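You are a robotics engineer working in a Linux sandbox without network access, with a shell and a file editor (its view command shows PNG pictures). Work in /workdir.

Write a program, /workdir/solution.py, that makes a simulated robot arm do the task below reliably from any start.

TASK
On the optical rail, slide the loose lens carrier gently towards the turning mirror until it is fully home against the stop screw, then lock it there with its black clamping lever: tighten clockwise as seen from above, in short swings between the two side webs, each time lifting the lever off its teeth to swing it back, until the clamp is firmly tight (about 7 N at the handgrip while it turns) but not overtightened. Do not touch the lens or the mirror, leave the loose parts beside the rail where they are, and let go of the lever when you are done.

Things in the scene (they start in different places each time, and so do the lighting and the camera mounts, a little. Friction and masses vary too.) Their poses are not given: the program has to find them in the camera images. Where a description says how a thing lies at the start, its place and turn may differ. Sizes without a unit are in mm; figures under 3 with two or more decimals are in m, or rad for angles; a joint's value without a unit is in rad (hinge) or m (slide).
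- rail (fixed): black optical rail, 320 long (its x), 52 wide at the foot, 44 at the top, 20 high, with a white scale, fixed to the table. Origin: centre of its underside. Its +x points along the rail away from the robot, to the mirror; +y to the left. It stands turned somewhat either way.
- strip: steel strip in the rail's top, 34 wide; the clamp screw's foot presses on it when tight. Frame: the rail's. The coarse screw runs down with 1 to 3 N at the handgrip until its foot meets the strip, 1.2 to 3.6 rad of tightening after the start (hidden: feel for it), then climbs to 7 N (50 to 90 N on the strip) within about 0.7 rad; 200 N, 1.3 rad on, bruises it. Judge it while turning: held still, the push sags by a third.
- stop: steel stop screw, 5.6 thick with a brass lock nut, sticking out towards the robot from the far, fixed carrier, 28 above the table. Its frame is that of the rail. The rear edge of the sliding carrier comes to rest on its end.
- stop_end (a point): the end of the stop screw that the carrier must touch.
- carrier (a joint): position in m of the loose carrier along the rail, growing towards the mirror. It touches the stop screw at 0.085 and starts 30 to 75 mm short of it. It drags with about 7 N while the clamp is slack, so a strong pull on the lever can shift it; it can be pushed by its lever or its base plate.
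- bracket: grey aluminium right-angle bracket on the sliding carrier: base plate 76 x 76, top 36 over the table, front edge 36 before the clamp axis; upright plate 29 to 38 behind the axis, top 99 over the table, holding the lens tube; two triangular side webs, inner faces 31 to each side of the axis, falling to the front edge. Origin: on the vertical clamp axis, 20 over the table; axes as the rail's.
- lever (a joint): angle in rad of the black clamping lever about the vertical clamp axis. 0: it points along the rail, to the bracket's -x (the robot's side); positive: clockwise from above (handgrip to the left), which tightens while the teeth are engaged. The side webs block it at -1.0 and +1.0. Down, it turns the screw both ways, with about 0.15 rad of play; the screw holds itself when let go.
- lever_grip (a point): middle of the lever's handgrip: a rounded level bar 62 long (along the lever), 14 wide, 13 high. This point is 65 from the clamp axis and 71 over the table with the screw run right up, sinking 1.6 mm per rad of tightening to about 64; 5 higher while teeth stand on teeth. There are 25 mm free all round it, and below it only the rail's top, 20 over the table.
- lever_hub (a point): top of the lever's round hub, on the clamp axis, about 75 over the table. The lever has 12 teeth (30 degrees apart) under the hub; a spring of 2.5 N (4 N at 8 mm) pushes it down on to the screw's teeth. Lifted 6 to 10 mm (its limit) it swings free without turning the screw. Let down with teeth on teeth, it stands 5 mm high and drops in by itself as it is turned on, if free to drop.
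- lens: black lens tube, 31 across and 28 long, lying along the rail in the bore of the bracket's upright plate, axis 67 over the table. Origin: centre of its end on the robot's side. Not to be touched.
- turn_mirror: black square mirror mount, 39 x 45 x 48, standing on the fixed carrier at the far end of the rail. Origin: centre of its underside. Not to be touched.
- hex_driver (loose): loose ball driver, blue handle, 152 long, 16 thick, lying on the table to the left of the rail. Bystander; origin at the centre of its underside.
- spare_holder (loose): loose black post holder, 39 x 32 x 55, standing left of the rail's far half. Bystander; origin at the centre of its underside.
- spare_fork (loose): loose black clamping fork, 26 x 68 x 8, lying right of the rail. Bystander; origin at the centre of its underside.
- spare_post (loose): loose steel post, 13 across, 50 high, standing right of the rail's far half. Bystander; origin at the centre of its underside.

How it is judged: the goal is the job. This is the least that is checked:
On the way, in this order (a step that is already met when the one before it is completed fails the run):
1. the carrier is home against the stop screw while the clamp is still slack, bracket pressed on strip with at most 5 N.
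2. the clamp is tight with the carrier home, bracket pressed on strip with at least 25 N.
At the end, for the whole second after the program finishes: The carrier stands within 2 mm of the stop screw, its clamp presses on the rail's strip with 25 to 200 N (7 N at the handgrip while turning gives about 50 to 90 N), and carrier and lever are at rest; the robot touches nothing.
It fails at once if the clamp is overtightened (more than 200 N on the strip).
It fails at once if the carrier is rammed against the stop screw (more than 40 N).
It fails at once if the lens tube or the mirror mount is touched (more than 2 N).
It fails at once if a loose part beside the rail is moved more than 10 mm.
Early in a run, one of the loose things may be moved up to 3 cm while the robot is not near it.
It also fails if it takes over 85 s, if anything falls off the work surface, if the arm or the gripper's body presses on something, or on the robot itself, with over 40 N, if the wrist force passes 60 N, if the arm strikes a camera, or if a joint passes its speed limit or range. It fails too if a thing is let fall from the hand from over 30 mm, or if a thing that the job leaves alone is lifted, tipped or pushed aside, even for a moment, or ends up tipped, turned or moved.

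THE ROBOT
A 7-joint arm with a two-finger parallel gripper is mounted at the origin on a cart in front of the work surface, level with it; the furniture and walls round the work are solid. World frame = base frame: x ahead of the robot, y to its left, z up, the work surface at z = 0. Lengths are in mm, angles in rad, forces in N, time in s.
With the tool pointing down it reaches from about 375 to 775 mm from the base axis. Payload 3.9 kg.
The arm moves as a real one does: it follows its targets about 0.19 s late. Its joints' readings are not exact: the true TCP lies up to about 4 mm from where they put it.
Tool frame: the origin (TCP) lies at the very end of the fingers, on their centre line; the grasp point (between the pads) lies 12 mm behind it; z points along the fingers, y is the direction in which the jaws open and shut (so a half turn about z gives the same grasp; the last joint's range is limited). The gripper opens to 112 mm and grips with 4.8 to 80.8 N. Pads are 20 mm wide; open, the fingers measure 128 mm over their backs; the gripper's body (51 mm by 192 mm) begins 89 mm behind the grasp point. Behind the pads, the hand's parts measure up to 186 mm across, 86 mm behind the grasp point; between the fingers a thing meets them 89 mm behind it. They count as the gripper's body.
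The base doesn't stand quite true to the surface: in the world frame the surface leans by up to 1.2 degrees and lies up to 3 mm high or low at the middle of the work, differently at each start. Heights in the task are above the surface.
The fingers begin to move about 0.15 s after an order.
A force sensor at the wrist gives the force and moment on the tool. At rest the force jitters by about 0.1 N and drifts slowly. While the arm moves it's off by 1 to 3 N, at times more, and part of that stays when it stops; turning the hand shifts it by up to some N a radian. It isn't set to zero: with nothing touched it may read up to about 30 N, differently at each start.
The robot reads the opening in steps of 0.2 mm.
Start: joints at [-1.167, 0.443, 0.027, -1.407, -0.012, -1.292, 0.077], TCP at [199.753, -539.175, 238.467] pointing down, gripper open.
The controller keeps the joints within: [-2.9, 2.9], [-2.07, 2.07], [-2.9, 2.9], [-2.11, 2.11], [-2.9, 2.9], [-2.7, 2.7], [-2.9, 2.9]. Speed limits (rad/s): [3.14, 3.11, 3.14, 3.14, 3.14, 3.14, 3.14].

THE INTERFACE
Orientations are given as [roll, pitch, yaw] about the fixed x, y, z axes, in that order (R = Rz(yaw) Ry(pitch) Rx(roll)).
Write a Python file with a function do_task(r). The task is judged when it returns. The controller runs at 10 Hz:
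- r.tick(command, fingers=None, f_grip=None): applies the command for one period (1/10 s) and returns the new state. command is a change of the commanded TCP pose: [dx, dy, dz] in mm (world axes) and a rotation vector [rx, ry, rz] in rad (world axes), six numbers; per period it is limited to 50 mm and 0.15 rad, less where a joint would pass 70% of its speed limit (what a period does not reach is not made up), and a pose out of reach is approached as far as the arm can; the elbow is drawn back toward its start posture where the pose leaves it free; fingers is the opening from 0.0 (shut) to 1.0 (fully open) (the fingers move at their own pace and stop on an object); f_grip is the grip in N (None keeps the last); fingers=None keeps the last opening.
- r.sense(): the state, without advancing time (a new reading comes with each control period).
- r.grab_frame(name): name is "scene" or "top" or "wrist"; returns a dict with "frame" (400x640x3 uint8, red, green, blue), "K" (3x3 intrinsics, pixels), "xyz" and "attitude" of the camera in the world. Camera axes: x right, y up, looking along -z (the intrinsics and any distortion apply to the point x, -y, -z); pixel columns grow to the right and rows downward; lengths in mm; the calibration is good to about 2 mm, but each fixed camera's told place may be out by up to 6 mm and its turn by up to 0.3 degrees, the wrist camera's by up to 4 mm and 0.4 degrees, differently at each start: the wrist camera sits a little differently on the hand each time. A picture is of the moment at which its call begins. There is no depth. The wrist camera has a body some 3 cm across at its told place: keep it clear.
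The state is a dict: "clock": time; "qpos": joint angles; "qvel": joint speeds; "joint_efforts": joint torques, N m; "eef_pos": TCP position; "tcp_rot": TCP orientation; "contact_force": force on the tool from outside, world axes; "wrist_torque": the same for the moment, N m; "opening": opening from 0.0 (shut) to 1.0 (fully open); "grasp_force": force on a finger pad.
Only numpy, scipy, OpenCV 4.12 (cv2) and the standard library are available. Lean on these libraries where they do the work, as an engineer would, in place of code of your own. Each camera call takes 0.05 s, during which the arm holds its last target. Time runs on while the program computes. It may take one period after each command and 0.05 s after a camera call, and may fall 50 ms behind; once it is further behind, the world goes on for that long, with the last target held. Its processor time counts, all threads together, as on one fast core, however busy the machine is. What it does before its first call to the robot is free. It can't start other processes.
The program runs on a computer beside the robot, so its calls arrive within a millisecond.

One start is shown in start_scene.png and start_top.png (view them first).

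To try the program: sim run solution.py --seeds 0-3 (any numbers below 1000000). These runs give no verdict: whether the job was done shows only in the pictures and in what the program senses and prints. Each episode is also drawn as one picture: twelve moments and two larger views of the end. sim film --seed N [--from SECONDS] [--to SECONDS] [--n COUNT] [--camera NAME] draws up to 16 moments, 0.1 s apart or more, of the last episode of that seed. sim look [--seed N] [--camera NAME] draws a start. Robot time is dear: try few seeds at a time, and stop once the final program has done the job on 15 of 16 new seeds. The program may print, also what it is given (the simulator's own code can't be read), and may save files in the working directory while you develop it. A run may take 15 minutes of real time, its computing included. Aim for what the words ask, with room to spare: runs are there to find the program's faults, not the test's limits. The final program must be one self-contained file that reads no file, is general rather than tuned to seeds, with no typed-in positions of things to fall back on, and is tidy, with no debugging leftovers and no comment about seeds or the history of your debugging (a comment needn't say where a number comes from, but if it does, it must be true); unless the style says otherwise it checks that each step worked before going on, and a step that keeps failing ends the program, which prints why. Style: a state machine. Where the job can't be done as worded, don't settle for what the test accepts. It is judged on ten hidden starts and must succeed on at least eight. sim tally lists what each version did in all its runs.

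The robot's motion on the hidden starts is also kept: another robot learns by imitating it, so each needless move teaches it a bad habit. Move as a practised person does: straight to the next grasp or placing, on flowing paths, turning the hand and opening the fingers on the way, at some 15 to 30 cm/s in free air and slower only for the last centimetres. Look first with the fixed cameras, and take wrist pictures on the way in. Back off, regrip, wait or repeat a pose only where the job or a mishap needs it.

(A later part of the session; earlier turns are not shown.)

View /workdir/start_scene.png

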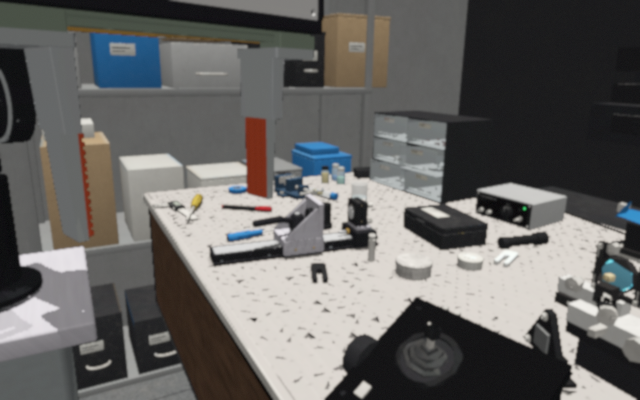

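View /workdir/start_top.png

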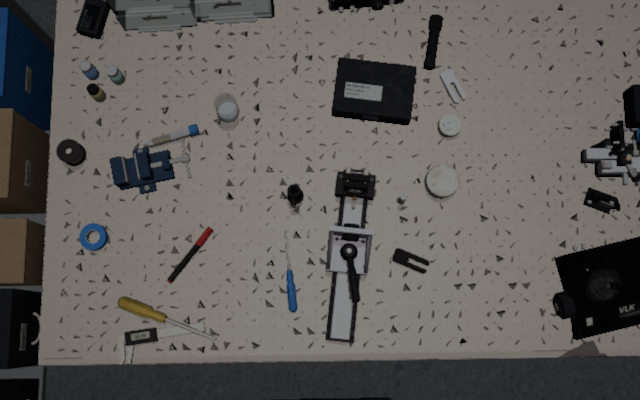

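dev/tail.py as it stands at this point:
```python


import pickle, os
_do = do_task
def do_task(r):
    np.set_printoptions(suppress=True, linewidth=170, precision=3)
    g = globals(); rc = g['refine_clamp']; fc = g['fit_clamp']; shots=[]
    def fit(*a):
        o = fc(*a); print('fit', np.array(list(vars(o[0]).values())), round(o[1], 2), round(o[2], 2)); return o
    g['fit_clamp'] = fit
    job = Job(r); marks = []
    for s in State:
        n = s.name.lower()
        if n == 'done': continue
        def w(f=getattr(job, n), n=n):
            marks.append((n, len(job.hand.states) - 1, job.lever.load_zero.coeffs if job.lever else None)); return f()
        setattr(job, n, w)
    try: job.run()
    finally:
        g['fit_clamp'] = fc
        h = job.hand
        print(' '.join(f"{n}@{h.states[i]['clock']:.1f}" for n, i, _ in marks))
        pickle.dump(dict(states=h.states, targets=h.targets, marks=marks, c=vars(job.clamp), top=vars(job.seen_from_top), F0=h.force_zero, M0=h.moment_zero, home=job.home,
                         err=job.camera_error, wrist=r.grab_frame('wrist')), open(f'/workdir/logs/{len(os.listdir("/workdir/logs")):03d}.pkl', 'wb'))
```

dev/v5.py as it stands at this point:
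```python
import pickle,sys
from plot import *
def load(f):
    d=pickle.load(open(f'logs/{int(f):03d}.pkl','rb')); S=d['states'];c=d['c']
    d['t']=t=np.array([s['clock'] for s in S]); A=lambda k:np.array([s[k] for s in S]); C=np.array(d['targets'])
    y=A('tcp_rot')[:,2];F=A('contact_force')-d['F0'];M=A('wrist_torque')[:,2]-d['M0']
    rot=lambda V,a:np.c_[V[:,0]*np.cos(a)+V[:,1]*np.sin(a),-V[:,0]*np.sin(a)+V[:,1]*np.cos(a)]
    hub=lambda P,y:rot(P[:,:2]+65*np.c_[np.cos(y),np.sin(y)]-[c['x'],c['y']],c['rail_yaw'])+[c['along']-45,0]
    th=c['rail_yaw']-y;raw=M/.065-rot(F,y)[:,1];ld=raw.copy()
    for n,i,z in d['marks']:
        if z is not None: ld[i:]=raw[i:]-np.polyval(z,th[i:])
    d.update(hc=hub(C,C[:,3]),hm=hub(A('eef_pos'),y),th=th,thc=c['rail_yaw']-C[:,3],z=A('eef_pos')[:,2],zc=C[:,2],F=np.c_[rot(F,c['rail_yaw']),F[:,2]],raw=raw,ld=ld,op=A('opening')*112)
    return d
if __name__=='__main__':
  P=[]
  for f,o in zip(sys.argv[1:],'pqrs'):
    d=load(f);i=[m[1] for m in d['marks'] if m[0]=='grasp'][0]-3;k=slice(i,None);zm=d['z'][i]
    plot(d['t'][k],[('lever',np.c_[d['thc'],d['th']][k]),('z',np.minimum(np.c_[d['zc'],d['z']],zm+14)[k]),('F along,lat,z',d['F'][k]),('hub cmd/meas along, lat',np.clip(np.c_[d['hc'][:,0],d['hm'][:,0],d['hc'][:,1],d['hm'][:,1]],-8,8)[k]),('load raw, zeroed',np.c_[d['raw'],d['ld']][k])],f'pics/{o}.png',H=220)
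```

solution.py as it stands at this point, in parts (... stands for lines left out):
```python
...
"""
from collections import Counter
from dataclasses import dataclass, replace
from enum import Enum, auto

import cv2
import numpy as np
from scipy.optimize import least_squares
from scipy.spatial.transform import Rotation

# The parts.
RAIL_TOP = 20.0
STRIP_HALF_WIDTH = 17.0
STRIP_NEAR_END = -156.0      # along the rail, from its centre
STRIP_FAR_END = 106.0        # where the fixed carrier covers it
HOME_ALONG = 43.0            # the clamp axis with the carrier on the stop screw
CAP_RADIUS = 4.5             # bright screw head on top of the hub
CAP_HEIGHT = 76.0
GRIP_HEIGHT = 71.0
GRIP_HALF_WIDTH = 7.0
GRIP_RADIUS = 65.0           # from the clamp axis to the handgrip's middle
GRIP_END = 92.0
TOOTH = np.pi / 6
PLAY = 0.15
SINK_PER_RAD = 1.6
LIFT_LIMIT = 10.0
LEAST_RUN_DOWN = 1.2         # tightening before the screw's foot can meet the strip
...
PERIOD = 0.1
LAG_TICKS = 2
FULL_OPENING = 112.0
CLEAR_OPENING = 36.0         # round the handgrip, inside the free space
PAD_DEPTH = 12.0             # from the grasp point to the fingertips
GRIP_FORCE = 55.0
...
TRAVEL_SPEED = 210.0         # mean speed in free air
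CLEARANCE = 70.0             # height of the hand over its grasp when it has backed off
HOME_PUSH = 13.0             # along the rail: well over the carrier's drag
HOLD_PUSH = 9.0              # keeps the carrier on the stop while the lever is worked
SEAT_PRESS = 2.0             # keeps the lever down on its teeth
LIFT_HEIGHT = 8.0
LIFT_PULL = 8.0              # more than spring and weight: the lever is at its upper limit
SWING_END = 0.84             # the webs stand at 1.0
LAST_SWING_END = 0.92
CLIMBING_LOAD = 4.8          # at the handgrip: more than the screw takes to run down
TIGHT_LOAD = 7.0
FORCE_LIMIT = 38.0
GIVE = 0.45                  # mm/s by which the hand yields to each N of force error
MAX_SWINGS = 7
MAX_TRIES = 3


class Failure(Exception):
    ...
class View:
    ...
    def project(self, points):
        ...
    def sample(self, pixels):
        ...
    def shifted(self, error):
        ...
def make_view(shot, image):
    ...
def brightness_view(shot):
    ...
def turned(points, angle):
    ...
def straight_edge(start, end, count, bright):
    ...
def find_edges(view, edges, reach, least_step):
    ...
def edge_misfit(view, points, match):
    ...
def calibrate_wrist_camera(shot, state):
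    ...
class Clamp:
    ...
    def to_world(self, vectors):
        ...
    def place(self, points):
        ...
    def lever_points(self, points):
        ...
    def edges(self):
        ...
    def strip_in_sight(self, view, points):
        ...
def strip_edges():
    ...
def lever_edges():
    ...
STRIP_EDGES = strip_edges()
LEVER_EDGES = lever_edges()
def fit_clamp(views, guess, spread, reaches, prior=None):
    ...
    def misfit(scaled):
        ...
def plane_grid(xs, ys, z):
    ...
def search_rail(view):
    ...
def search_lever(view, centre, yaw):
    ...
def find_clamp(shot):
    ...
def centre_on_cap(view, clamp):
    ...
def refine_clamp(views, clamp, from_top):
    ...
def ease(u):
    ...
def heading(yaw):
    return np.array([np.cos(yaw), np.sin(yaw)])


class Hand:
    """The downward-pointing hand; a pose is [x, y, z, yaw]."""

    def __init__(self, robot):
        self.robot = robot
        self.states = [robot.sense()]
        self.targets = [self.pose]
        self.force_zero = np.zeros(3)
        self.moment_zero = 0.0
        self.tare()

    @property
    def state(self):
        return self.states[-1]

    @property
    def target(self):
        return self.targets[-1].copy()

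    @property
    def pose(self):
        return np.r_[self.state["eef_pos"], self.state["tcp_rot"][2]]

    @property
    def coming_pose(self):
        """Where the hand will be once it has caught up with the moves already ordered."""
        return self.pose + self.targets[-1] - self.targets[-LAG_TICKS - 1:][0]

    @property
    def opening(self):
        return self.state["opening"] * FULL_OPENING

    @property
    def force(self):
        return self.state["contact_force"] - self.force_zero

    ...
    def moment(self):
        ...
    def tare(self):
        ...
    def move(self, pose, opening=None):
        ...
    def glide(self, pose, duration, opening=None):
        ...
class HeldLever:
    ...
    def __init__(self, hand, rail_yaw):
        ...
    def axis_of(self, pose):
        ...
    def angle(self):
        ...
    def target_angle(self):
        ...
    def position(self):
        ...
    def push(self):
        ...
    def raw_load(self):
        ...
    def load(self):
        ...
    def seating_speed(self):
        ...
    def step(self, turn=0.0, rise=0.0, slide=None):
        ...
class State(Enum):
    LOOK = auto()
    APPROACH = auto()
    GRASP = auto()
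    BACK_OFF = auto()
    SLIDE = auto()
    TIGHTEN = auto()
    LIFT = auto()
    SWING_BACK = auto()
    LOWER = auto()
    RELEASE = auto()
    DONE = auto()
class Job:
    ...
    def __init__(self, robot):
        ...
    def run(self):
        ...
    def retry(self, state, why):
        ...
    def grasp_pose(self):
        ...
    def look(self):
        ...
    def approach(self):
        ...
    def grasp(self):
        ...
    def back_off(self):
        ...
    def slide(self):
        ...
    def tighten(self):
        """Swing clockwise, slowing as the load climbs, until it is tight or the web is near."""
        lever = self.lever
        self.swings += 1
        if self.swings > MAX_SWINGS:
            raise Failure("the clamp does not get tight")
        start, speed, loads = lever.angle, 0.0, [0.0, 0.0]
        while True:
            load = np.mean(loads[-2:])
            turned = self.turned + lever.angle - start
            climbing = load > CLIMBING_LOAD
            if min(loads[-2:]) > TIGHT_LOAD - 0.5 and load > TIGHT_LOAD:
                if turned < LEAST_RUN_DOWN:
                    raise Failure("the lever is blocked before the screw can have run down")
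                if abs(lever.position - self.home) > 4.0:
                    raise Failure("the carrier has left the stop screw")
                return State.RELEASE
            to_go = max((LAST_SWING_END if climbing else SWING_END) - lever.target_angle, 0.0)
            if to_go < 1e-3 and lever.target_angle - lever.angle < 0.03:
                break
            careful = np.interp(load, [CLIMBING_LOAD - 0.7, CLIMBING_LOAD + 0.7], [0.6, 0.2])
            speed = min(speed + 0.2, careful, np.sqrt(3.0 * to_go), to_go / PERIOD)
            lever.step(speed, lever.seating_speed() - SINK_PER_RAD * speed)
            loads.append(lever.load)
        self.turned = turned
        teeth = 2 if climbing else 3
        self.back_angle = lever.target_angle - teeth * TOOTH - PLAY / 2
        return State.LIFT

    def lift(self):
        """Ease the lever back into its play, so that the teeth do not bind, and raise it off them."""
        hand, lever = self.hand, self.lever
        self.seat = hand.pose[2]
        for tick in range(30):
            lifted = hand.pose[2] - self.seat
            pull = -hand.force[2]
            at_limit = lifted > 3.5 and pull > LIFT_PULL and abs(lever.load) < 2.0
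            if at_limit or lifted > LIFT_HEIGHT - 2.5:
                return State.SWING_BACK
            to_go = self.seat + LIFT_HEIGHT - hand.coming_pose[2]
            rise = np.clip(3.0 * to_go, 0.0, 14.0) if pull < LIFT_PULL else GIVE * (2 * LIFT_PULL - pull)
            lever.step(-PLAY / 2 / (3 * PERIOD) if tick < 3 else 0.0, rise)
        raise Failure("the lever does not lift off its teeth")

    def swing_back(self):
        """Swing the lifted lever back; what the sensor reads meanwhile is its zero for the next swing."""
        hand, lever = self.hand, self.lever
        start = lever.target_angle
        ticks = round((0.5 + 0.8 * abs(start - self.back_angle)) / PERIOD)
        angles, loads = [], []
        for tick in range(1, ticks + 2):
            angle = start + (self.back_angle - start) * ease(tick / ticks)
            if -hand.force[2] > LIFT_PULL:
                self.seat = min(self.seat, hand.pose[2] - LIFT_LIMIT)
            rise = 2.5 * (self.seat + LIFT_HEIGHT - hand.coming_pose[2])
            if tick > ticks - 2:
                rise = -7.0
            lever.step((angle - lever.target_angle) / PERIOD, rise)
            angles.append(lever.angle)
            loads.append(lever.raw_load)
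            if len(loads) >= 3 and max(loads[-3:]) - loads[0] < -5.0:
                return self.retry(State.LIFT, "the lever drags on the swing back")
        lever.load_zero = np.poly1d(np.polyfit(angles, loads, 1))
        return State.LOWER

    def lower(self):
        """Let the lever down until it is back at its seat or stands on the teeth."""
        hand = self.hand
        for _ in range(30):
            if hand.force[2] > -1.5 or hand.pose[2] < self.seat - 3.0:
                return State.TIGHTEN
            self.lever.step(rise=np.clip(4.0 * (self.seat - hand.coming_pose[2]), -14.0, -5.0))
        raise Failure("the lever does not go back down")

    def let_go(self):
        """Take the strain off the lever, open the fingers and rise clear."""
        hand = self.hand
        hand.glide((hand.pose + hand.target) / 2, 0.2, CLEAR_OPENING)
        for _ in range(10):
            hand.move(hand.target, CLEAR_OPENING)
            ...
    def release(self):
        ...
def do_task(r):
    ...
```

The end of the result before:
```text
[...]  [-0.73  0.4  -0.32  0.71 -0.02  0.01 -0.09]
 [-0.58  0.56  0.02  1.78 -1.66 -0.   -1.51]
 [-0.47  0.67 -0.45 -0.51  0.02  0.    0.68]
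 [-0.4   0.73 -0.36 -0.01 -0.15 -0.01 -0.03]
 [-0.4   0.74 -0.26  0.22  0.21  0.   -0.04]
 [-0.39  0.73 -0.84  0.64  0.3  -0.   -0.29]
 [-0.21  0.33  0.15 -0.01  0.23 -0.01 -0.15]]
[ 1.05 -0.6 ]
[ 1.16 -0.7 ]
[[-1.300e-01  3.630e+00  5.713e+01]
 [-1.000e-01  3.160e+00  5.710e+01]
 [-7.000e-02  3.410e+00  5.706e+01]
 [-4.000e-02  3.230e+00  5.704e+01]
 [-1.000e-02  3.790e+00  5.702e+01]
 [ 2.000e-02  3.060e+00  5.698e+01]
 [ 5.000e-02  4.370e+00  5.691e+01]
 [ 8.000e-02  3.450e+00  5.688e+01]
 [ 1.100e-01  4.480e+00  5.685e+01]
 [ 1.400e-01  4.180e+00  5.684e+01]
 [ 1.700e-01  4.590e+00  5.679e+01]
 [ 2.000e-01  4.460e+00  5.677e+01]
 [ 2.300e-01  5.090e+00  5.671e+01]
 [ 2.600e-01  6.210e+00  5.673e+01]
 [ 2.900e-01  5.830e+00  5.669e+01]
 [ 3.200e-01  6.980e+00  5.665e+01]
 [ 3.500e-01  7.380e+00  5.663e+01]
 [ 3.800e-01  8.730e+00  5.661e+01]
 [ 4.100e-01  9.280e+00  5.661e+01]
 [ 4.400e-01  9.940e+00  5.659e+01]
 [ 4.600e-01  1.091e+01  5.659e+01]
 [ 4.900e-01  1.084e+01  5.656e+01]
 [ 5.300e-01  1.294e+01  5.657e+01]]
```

```bash
cd /workdir; python3 - <<'E'
s=open('solution.py').read()
def rep(a,b):
    global s
    assert s.count(a)==1,a
    s=s.replace(a,b)
def cut(a,b,new):
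    global s
    i=s.index(a);j=s.index(b,i);s=s[:i]+new+s[j:]
rep('''        self.force_zero = np.zeros(3)
        self.moment_zero = 0.0
        self.tare()
''','''        self.zero_terms = np.zeros((3, 4))
        self.tare()
''')
cut("    @property\n    def force(self)","    def move(",'''    @property
    def wrench(self):
        return self.reading(self.state) - self.yaw_terms(self.state) @ self.zero_terms

    @property
    def force(self):
        return self.wrench[:3]

    @property
    def moment(self):
        """About the vertical through the TCP, in N mm."""
        return 1000.0 * self.wrench[3]

    @staticmethod
    def reading(state):
        return np.r_[state["contact_force"], state["wrist_torque"][2]]

    def yaw_terms(self, state):
        turn = state["tcp_rot"][2] - self.tare_yaw
        return np.array([1.0, np.sin(turn), 1.0 - np.cos(turn)])

    def tare(self):
        """Zero the force sensor; its zero shifts as the hand turns, as the free travel so far shows."""
        self.tare_yaw = self.pose[3]
        free = [s for s in self.states if s["grasp_force"] < 0.1]
        readings = np.array([self.reading(s) for s in free])
        terms = np.array([self.yaw_terms(s) for s in free])
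        for channel, damping in enumerate((1.0, 1.0, 1.0, 0.05)):
            system = np.vstack([terms, damping * np.eye(3)[1:]])
            self.zero_terms[:, channel] = np.linalg.lstsq(system, np.r_[readings[:, channel], 0, 0])[0]
        self.zero_terms[0] += np.median((readings - terms @ self.zero_terms)[-4:], 0)

''')
rep("np.linalg.lstsq(system","lstsq(system")
rep("from scipy.optimize","from scipy.linalg import lstsq\nfrom scipy.optimize")
rep("        self.zero_terms = np.zeros((3, 4))\n","        self.tare_yaw = 0.0\n        self.zero_terms = np.zeros((3, 4))\n")
cut("    def lift(self)","    def lower(",'''    def lift(self):
        """Ease the lever into its play, so that the teeth do not bind, and raise it off them."""
        hand, lever = self.hand, self.lever
        self.seat = hand.pose[2]
        driving = lever.load > 1.5
        at_limit = 0
        for tick in range(50):
            lifted = hand.pose[2] - self.seat
            pull = -hand.force[2]
            pulled_up = lifted > 3.0 and pull > LIFT_PULL and abs(lever.load) < 1.0
            at_limit = at_limit + 1 if pulled_up else 0
            if lifted > LIFT_HEIGHT - 2.0 or at_limit >= 2:
                return State.SWING_BACK
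            if driving and tick < 4:
                turn = -PLAY / 2 / (2 * PERIOD) if tick < 2 else 0.0
            else:
                turn = np.clip(-0.03 * lever.load, -0.1, 0.1)
            to_go = self.seat + LIFT_HEIGHT + 0.5 - hand.coming_pose[2]
            rise = np.clip(3.0 * to_go, 0.0, 14.0) if pull < LIFT_PULL else GIVE * (LIFT_PULL + 4.0 - pull)
            lever.step(turn, rise)
        raise Failure("the lever does not lift off its teeth")

    def swing_back(self):
        """Swing the lifted lever back; what the sensor reads meanwhile is its zero for the next swing."""
        hand, lever = self.hand, self.lever
        start = lever.target_angle
        ticks = round((0.5 + 0.8 * abs(start - self.back_angle)) / PERIOD)
        angles, raw_loads, loads = [], [], [0.0, 0.0]
        for tick in range(1, ticks + 2):
            swinging_free = start - lever.angle > 1.5 * PLAY and abs(lever.load) < 1.5
            if swinging_free and -hand.force[2] > LIFT_PULL:
                self.seat = min(self.seat, hand.pose[2] - LIFT_LIMIT)
            rise = min(2.5 * (self.seat + LIFT_HEIGHT - hand.coming_pose[2]), GIVE * (LIFT_PULL + 2.0 + hand.force[2]))
            if tick > ticks - 2:
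                rise = -7.0
            angle = start + (self.back_angle - start) * ease(tick / ticks)
            lever.step((angle - lever.target_angle) / PERIOD, rise)
            angles.append(lever.angle)
            raw_loads.append(lever.raw_load)
            loads.append(lever.load)
            if max(loads[-2:]) < -2.5 - 3.0 * (start - lever.angle):
                return self.retry(State.LIFT, "the lever drags on the swing back")
        lever.load_zero = np.poly1d(np.polyfit(angles, raw_loads, 2))
        return State.LOWER

''')
open('solution.py','w').write(s)
rep("TIGHT_LOAD = 7.0","TIGHT_LOAD = 11.0")
rep("                return State.RELEASE","""                for i in range(60):
                    if lever.target_angle>-.85: lever.step(-.17,lever.seating_speed())
                return State.RELEASE""")
t=open('dev/tail.py').read().replace("F0=h.force_zero, M0=h.moment_zero","zt=h.zero_terms, ty=h.tare_yaw");open('dev/tail.py','w').write(t)
open('dev/char.py','w').write(s+t)
v=open('dev/v5.py').read().replace("F=A('contact_force')-d['F0'];M=A('wrist_torque')[:,2]-d['M0']","Z=np.c_[y*0+1,np.sin(y-d['ty']),1-np.cos(y-d['ty'])]@d['zt'];F=A('contact_force')-Z[:,:3];M=A('wrist_torque')[:,2]-Z[:,3]").replace("-45,0","-43,0");open('dev/v5.py','w').write(v)
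E
sim run dev/char.py --seeds 4-5 | grep -v fit; python3 dev/v5.py 4 5
```

View /workdir/pics/p.png

View /workdir/pics/q.png

```text
seed 4: ran (35.38 s, 0.28 s of it while the program computed)
  peaks (forces smoothed over 0.04 s; joint_speed as a share of its limit): {'wrist_N': 28.47, 'joint_speed': 0.44}
  printed:
    The carrier is home and its clamp is tight.
    look@0.0 approach@0.0 grasp@4.6 slide@5.0 lift@7.4 swing_back@8.7 lower@10.6 tighten@11.1 lift@14.3 swing_back@15.3 lower@17.1 tighten@18.1 lift@21.2 swing_back@22.2 lower@24.1 tighten@25.1 release@32.7
seed 5: ran (33.29 s, 0.29 s of it while the program computed)
  peaks (forces smoothed over 0.04 s; joint_speed as a share of its limit): {'wrist_N': 24.02, 'joint_speed': 0.43}
  printed:
    The carrier is home and its clamp is tight.
    look@0.0 approach@0.0 grasp@4.6 slide@5.0 tighten@7.1 lift@9.5 swing_back@10.6 lower@12.5 tighten@13.8 lift@17.0 swing_back@18.1 lower@19.9 tighten@21.2 release@30.6
seed 4 drawn, picture: /workdir/pics/film_22_4.png
seed 5 drawn, picture: /workdir/pics/film_22_5.png
2 run
```

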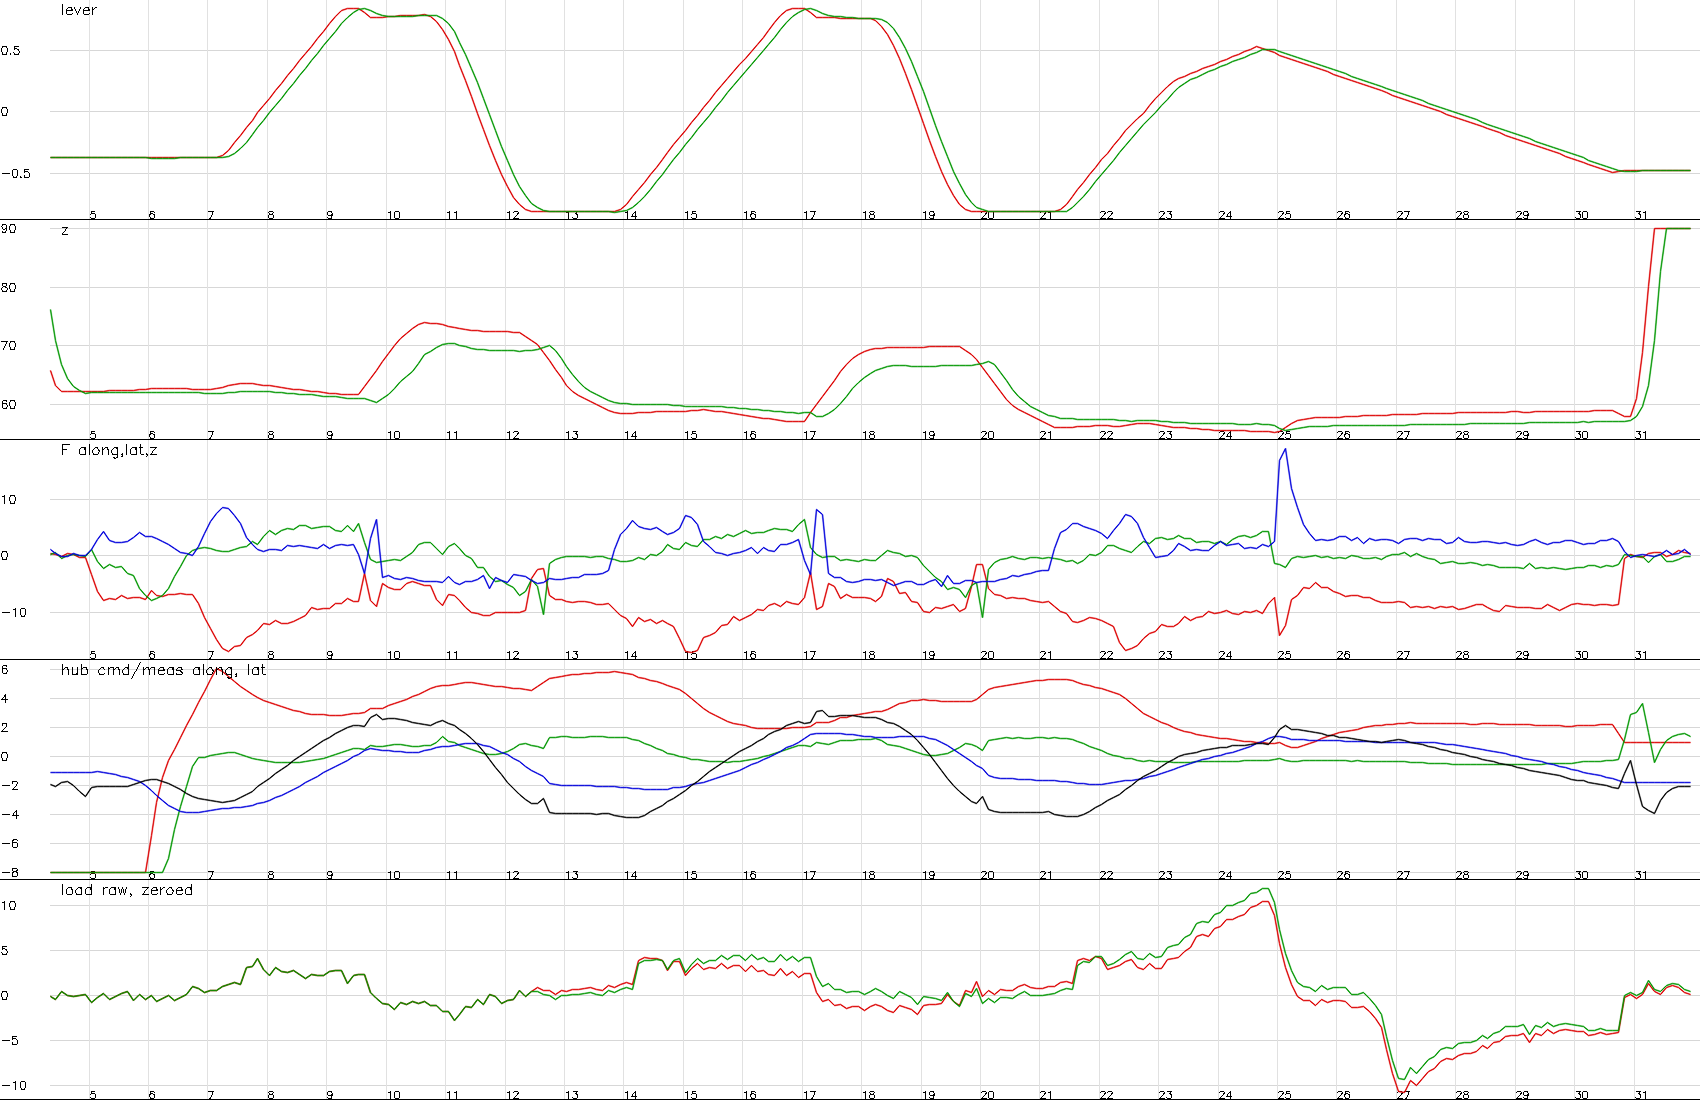

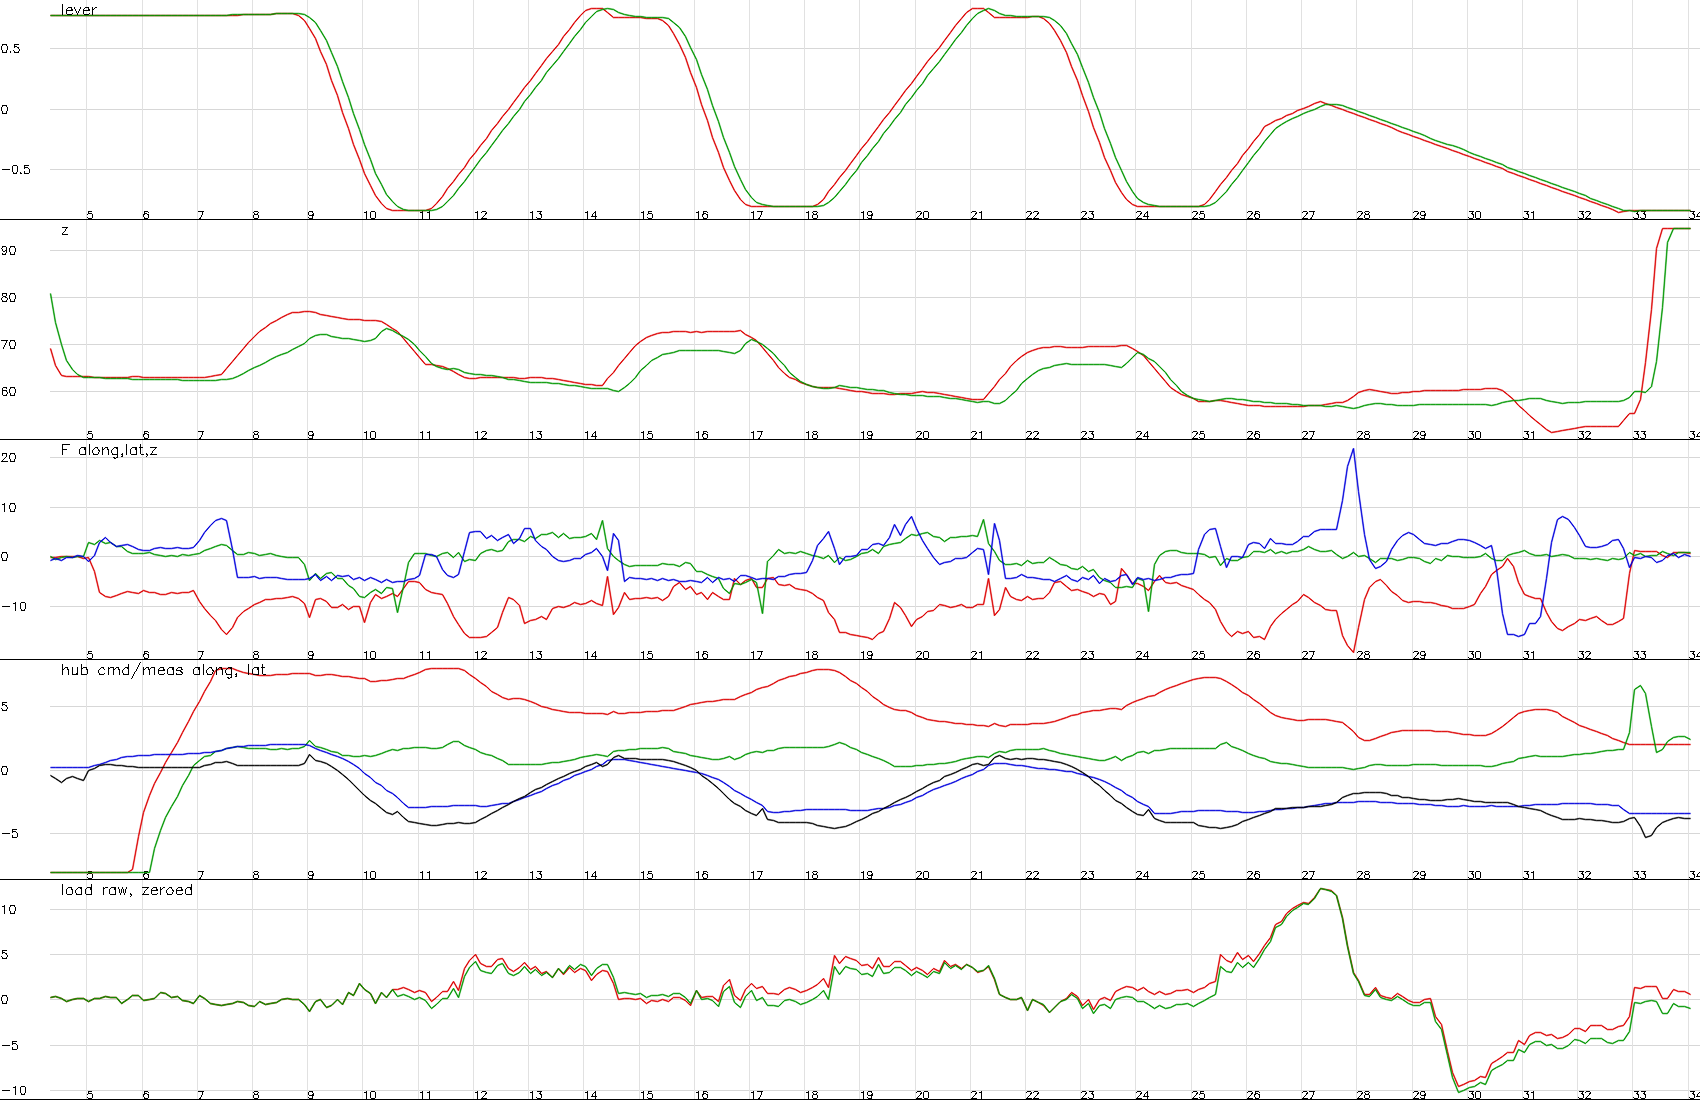

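```bash
cd /workdir; python3 - <<'E'
s=open('solution.py').read()
def rep(a,b):
    global s
    assert s.count(a)==1,a
    s=s.replace(a,b)
rep("        start, speed, loads = lever.angle","""        if self.swings==3:
            h=self.hand; h.glide(h.pose,.5,19.); h.glide(h.pose,.3,19.); ax=lever.axis_of(h.target)
            def st(w):
                p=h.target;p[3]-=w*.1;p[:2]=ax-65*heading(p[3]);h.move(p)
            for i in range(120):
                st(.4 if lever.load<4.3 else .15)
                if lever.load>15 or lever.angle>.85: break
            for i in range(20): st(0)
            for i in range(80):
                if lever.target_angle>-.85: st(-.15)
            return State.RELEASE
        start, speed, loads = lever.angle""")
open('dev/char.py','w').write(s+open('dev/tail.py').read())
E
sim run dev/char.py --seeds 4 | grep -v fit;sim run dev/char.py --seeds 5 | grep -v fit; cat > dev/v7.py <<'E'
from v5 import *
P=[]
for f in sys.argv[1:]:
    d=load(f);i=[m[1] for m in d['marks'] if m[0]=='tighten'][-1];k=slice(i,None);th=d['th']
    Ft=-(d['F'][:,0]*np.sin(th)+d['F'][:,1]*np.cos(th))
    plot(d['t'][k],[('lever',np.c_[d['thc'],th][k]),('F',d['F'][k]),('load, Ft',np.c_[d['ld'],Ft][k])],f'/tmp/{f}.png',H=260);P.append(cv2.imread(f'/tmp/{f}.png'))
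cv2.imwrite('pics/p.png',np.vstack(P))
E
python3 dev/v7.py 6 7
```

View /workdir/pics/p.png

```text
seed 4: ran (42.58 s, 0.28 s of it while the program computed)
  peaks (forces smoothed over 0.04 s; joint_speed as a share of its limit): {'wrist_N': 20.38, 'joint_speed': 0.44}
  printed:
    The carrier is home and its clamp is tight.
    look@0.0 approach@0.0 grasp@4.6 slide@5.0 lift@7.4 swing_back@8.7 lower@10.6 tighten@11.1 lift@14.3 swing_back@15.3 lower@17.1 tighten@18.1 lift@21.2 swing_back@22.2 lower@24.1 tighten@25.1 release@39.9
seed 4 drawn, picture: /workdir/pics/film_23_4.png
1 run
seed 5: ran (41.79 s, 0.29 s of it while the program computed)
  peaks (forces smoothed over 0.04 s; joint_speed as a share of its limit): {'wrist_N': 19.49, 'joint_speed': 0.43}
  printed:
    The carrier is home and its clamp is tight.
    look@0.0 approach@0.0 grasp@4.6 slide@5.0 tighten@7.1 lift@9.5 swing_back@10.6 lower@12.5 tighten@13.8 lift@17.0 swing_back@18.1 lower@19.9 tighten@21.2 release@39.1
seed 5 drawn, picture: /workdir/pics/film_24_5.png
1 run
```

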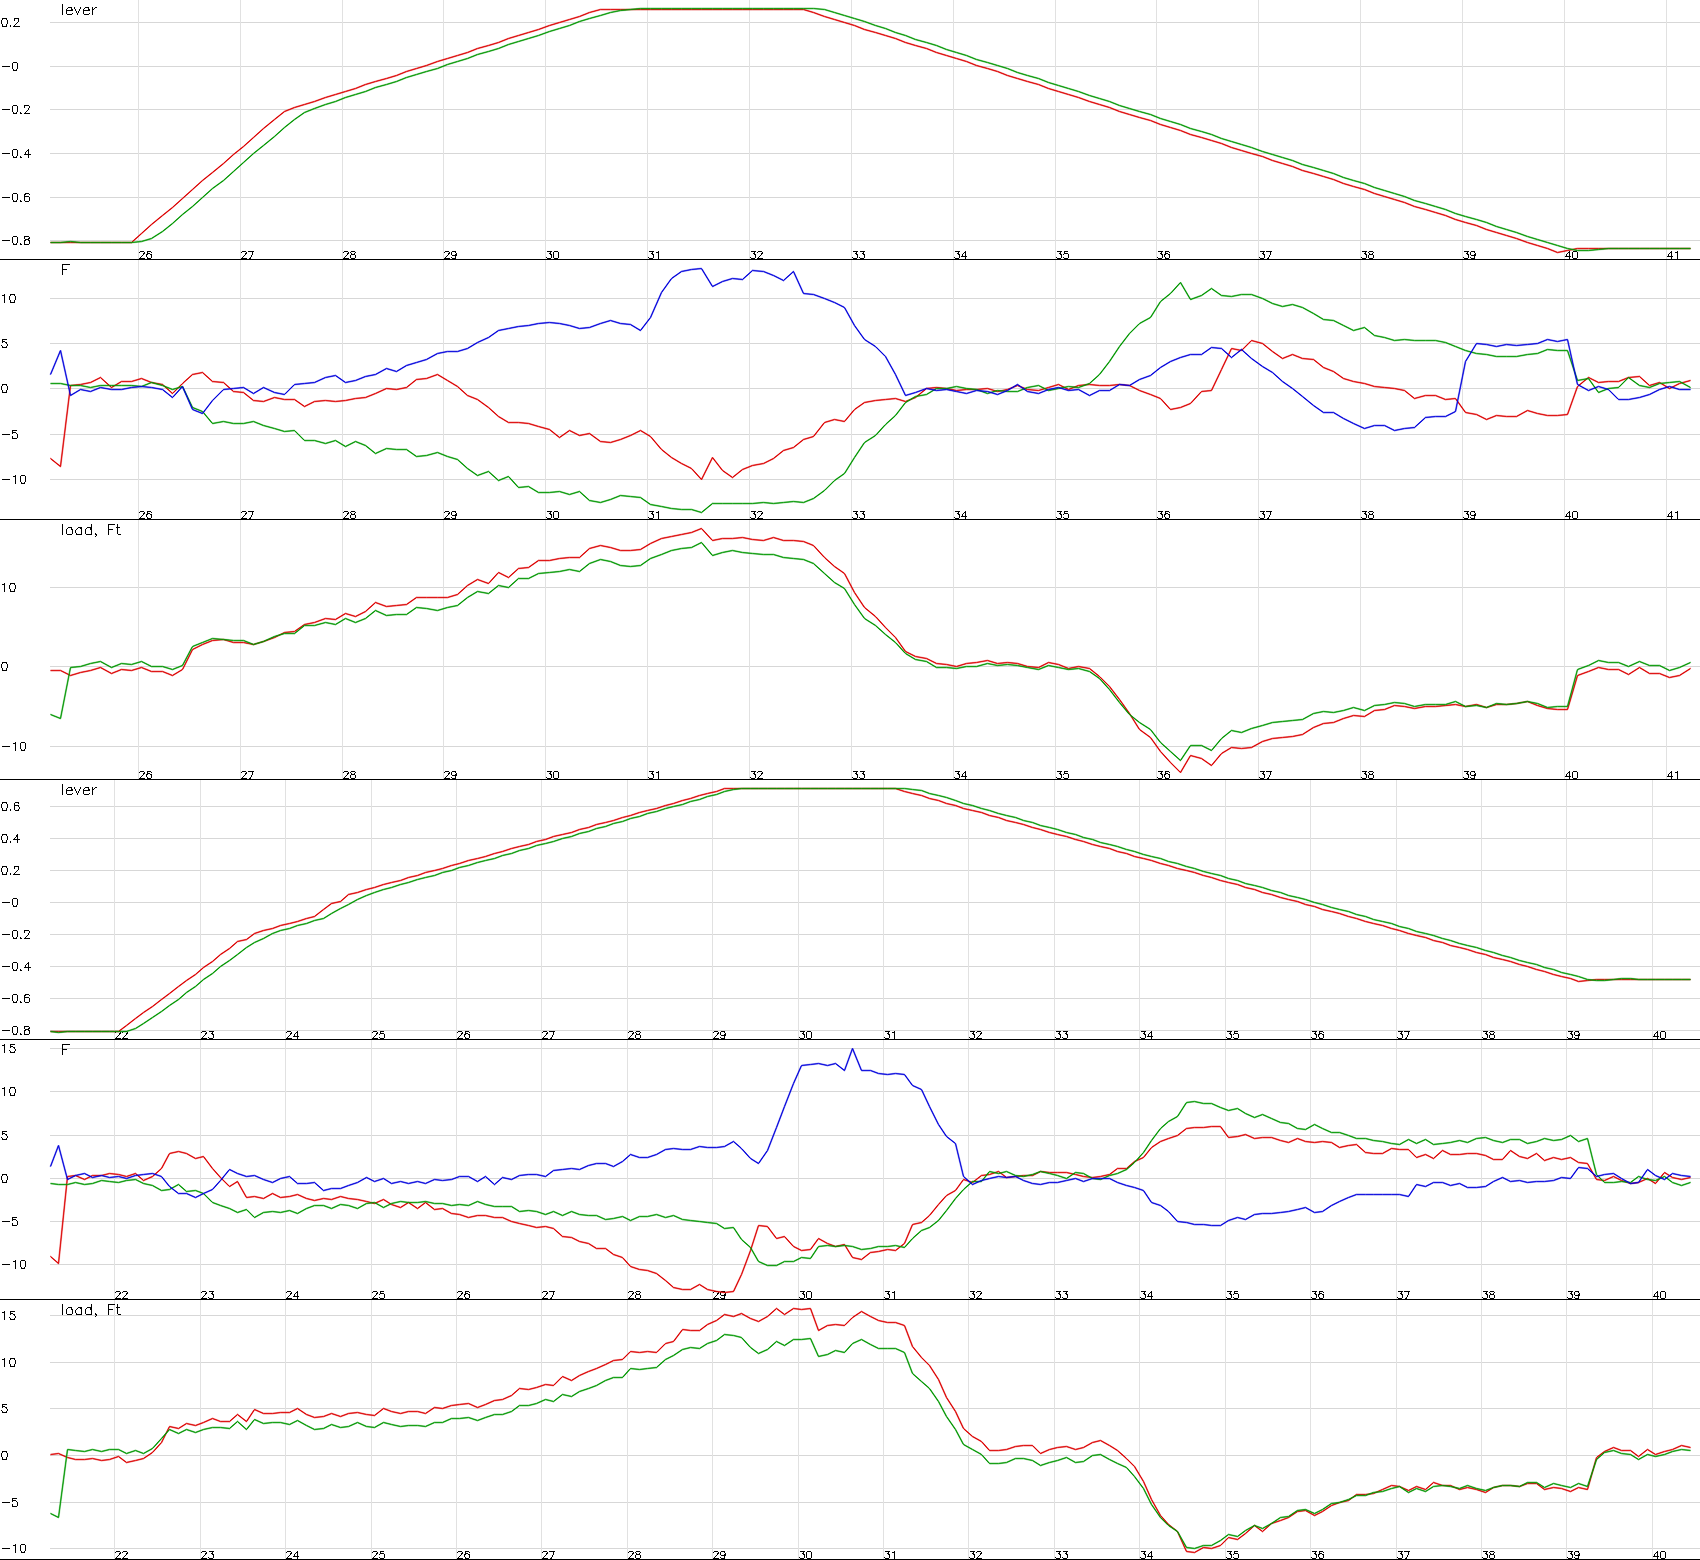

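```bash
cd /workdir; python3 - <<'E'
s0=open('solution.py').read();t=open('dev/tail.py').read()
a="        start, speed, loads = lever.angle"
s=s0.replace(a,"""        if self.swings==3:
            h=self.hand
            for i in range(25): lever.step(0,lever.seating_speed(),GIVE*(0-lever.push))
            p=h.target;R=69.;ax=p[:2]+R*heading(p[3])
            def st(w):
                p=h.target;p[3]-=w*.1;p[:2]=ax-R*heading(p[3]);p[2]+=.1*lever.seating_speed();h.move(p)
            for i in range(120):
                st(.4)
                if lever.load>14 or lever.angle>.85: break
            for i in range(25): st(0)
            return State.RELEASE
"""+a)
open('dev/char.py','w').write(s+t)
s=s0.replace("                return State.RELEASE","""                for i in range(70):
                    lever.step(-.1 if lever.load>2 else 0,lever.seating_speed(),-4)
                    if lever.push<-30 or lever.position<self.home-6: break
                return State.RELEASE""").replace("FORCE_LIMIT = 38","FORCE_LIMIT = 50")
open('dev/char2.py','w').write(s+t)
E
sim run dev/char.py --seeds 5 | grep -v fit;sim run dev/char2.py --seeds 5 | grep -v fit; sed -i "s/('F',d\['F'\]\[k\])/('F',d['F'][k]),('along',d['hm'][k,0])/; s/H=260/H=200/" dev/v7.py; python3 dev/v7.py 8 9
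```

View /workdir/pics/p.png

```text
seed 5: ran (32.59 s, 0.29 s of it while the program computed)
  peaks (forces smoothed over 0.04 s; joint_speed as a share of its limit): {'wrist_N': 25.36, 'joint_speed': 0.43}
  printed:
    The carrier is home and its clamp is tight.
    look@0.0 approach@0.0 grasp@4.6 slide@5.0 tighten@7.1 lift@9.5 swing_back@10.6 lower@12.5 tighten@13.8 lift@17.0 swing_back@18.1 lower@19.9 tighten@21.2 release@29.9
seed 5 drawn, picture: /workdir/pics/film_25_5.png
1 run
seed 5: ran (30.79 s, 0.29 s of it while the program computed)
  peaks (forces smoothed over 0.04 s; joint_speed as a share of its limit): {'wrist_N': 19.37, 'joint_speed': 0.43}
  printed:
    The carrier is home and its clamp is tight.
    look@0.0 approach@0.0 grasp@4.6 slide@5.0 tighten@7.1 lift@9.5 swing_back@10.6 lower@12.5 tighten@13.8 lift@17.0 swing_back@18.1 lower@19.9 tighten@21.2 release@28.1
seed 5 drawn, picture: /workdir/pics/film_26_5.png
1 run
```

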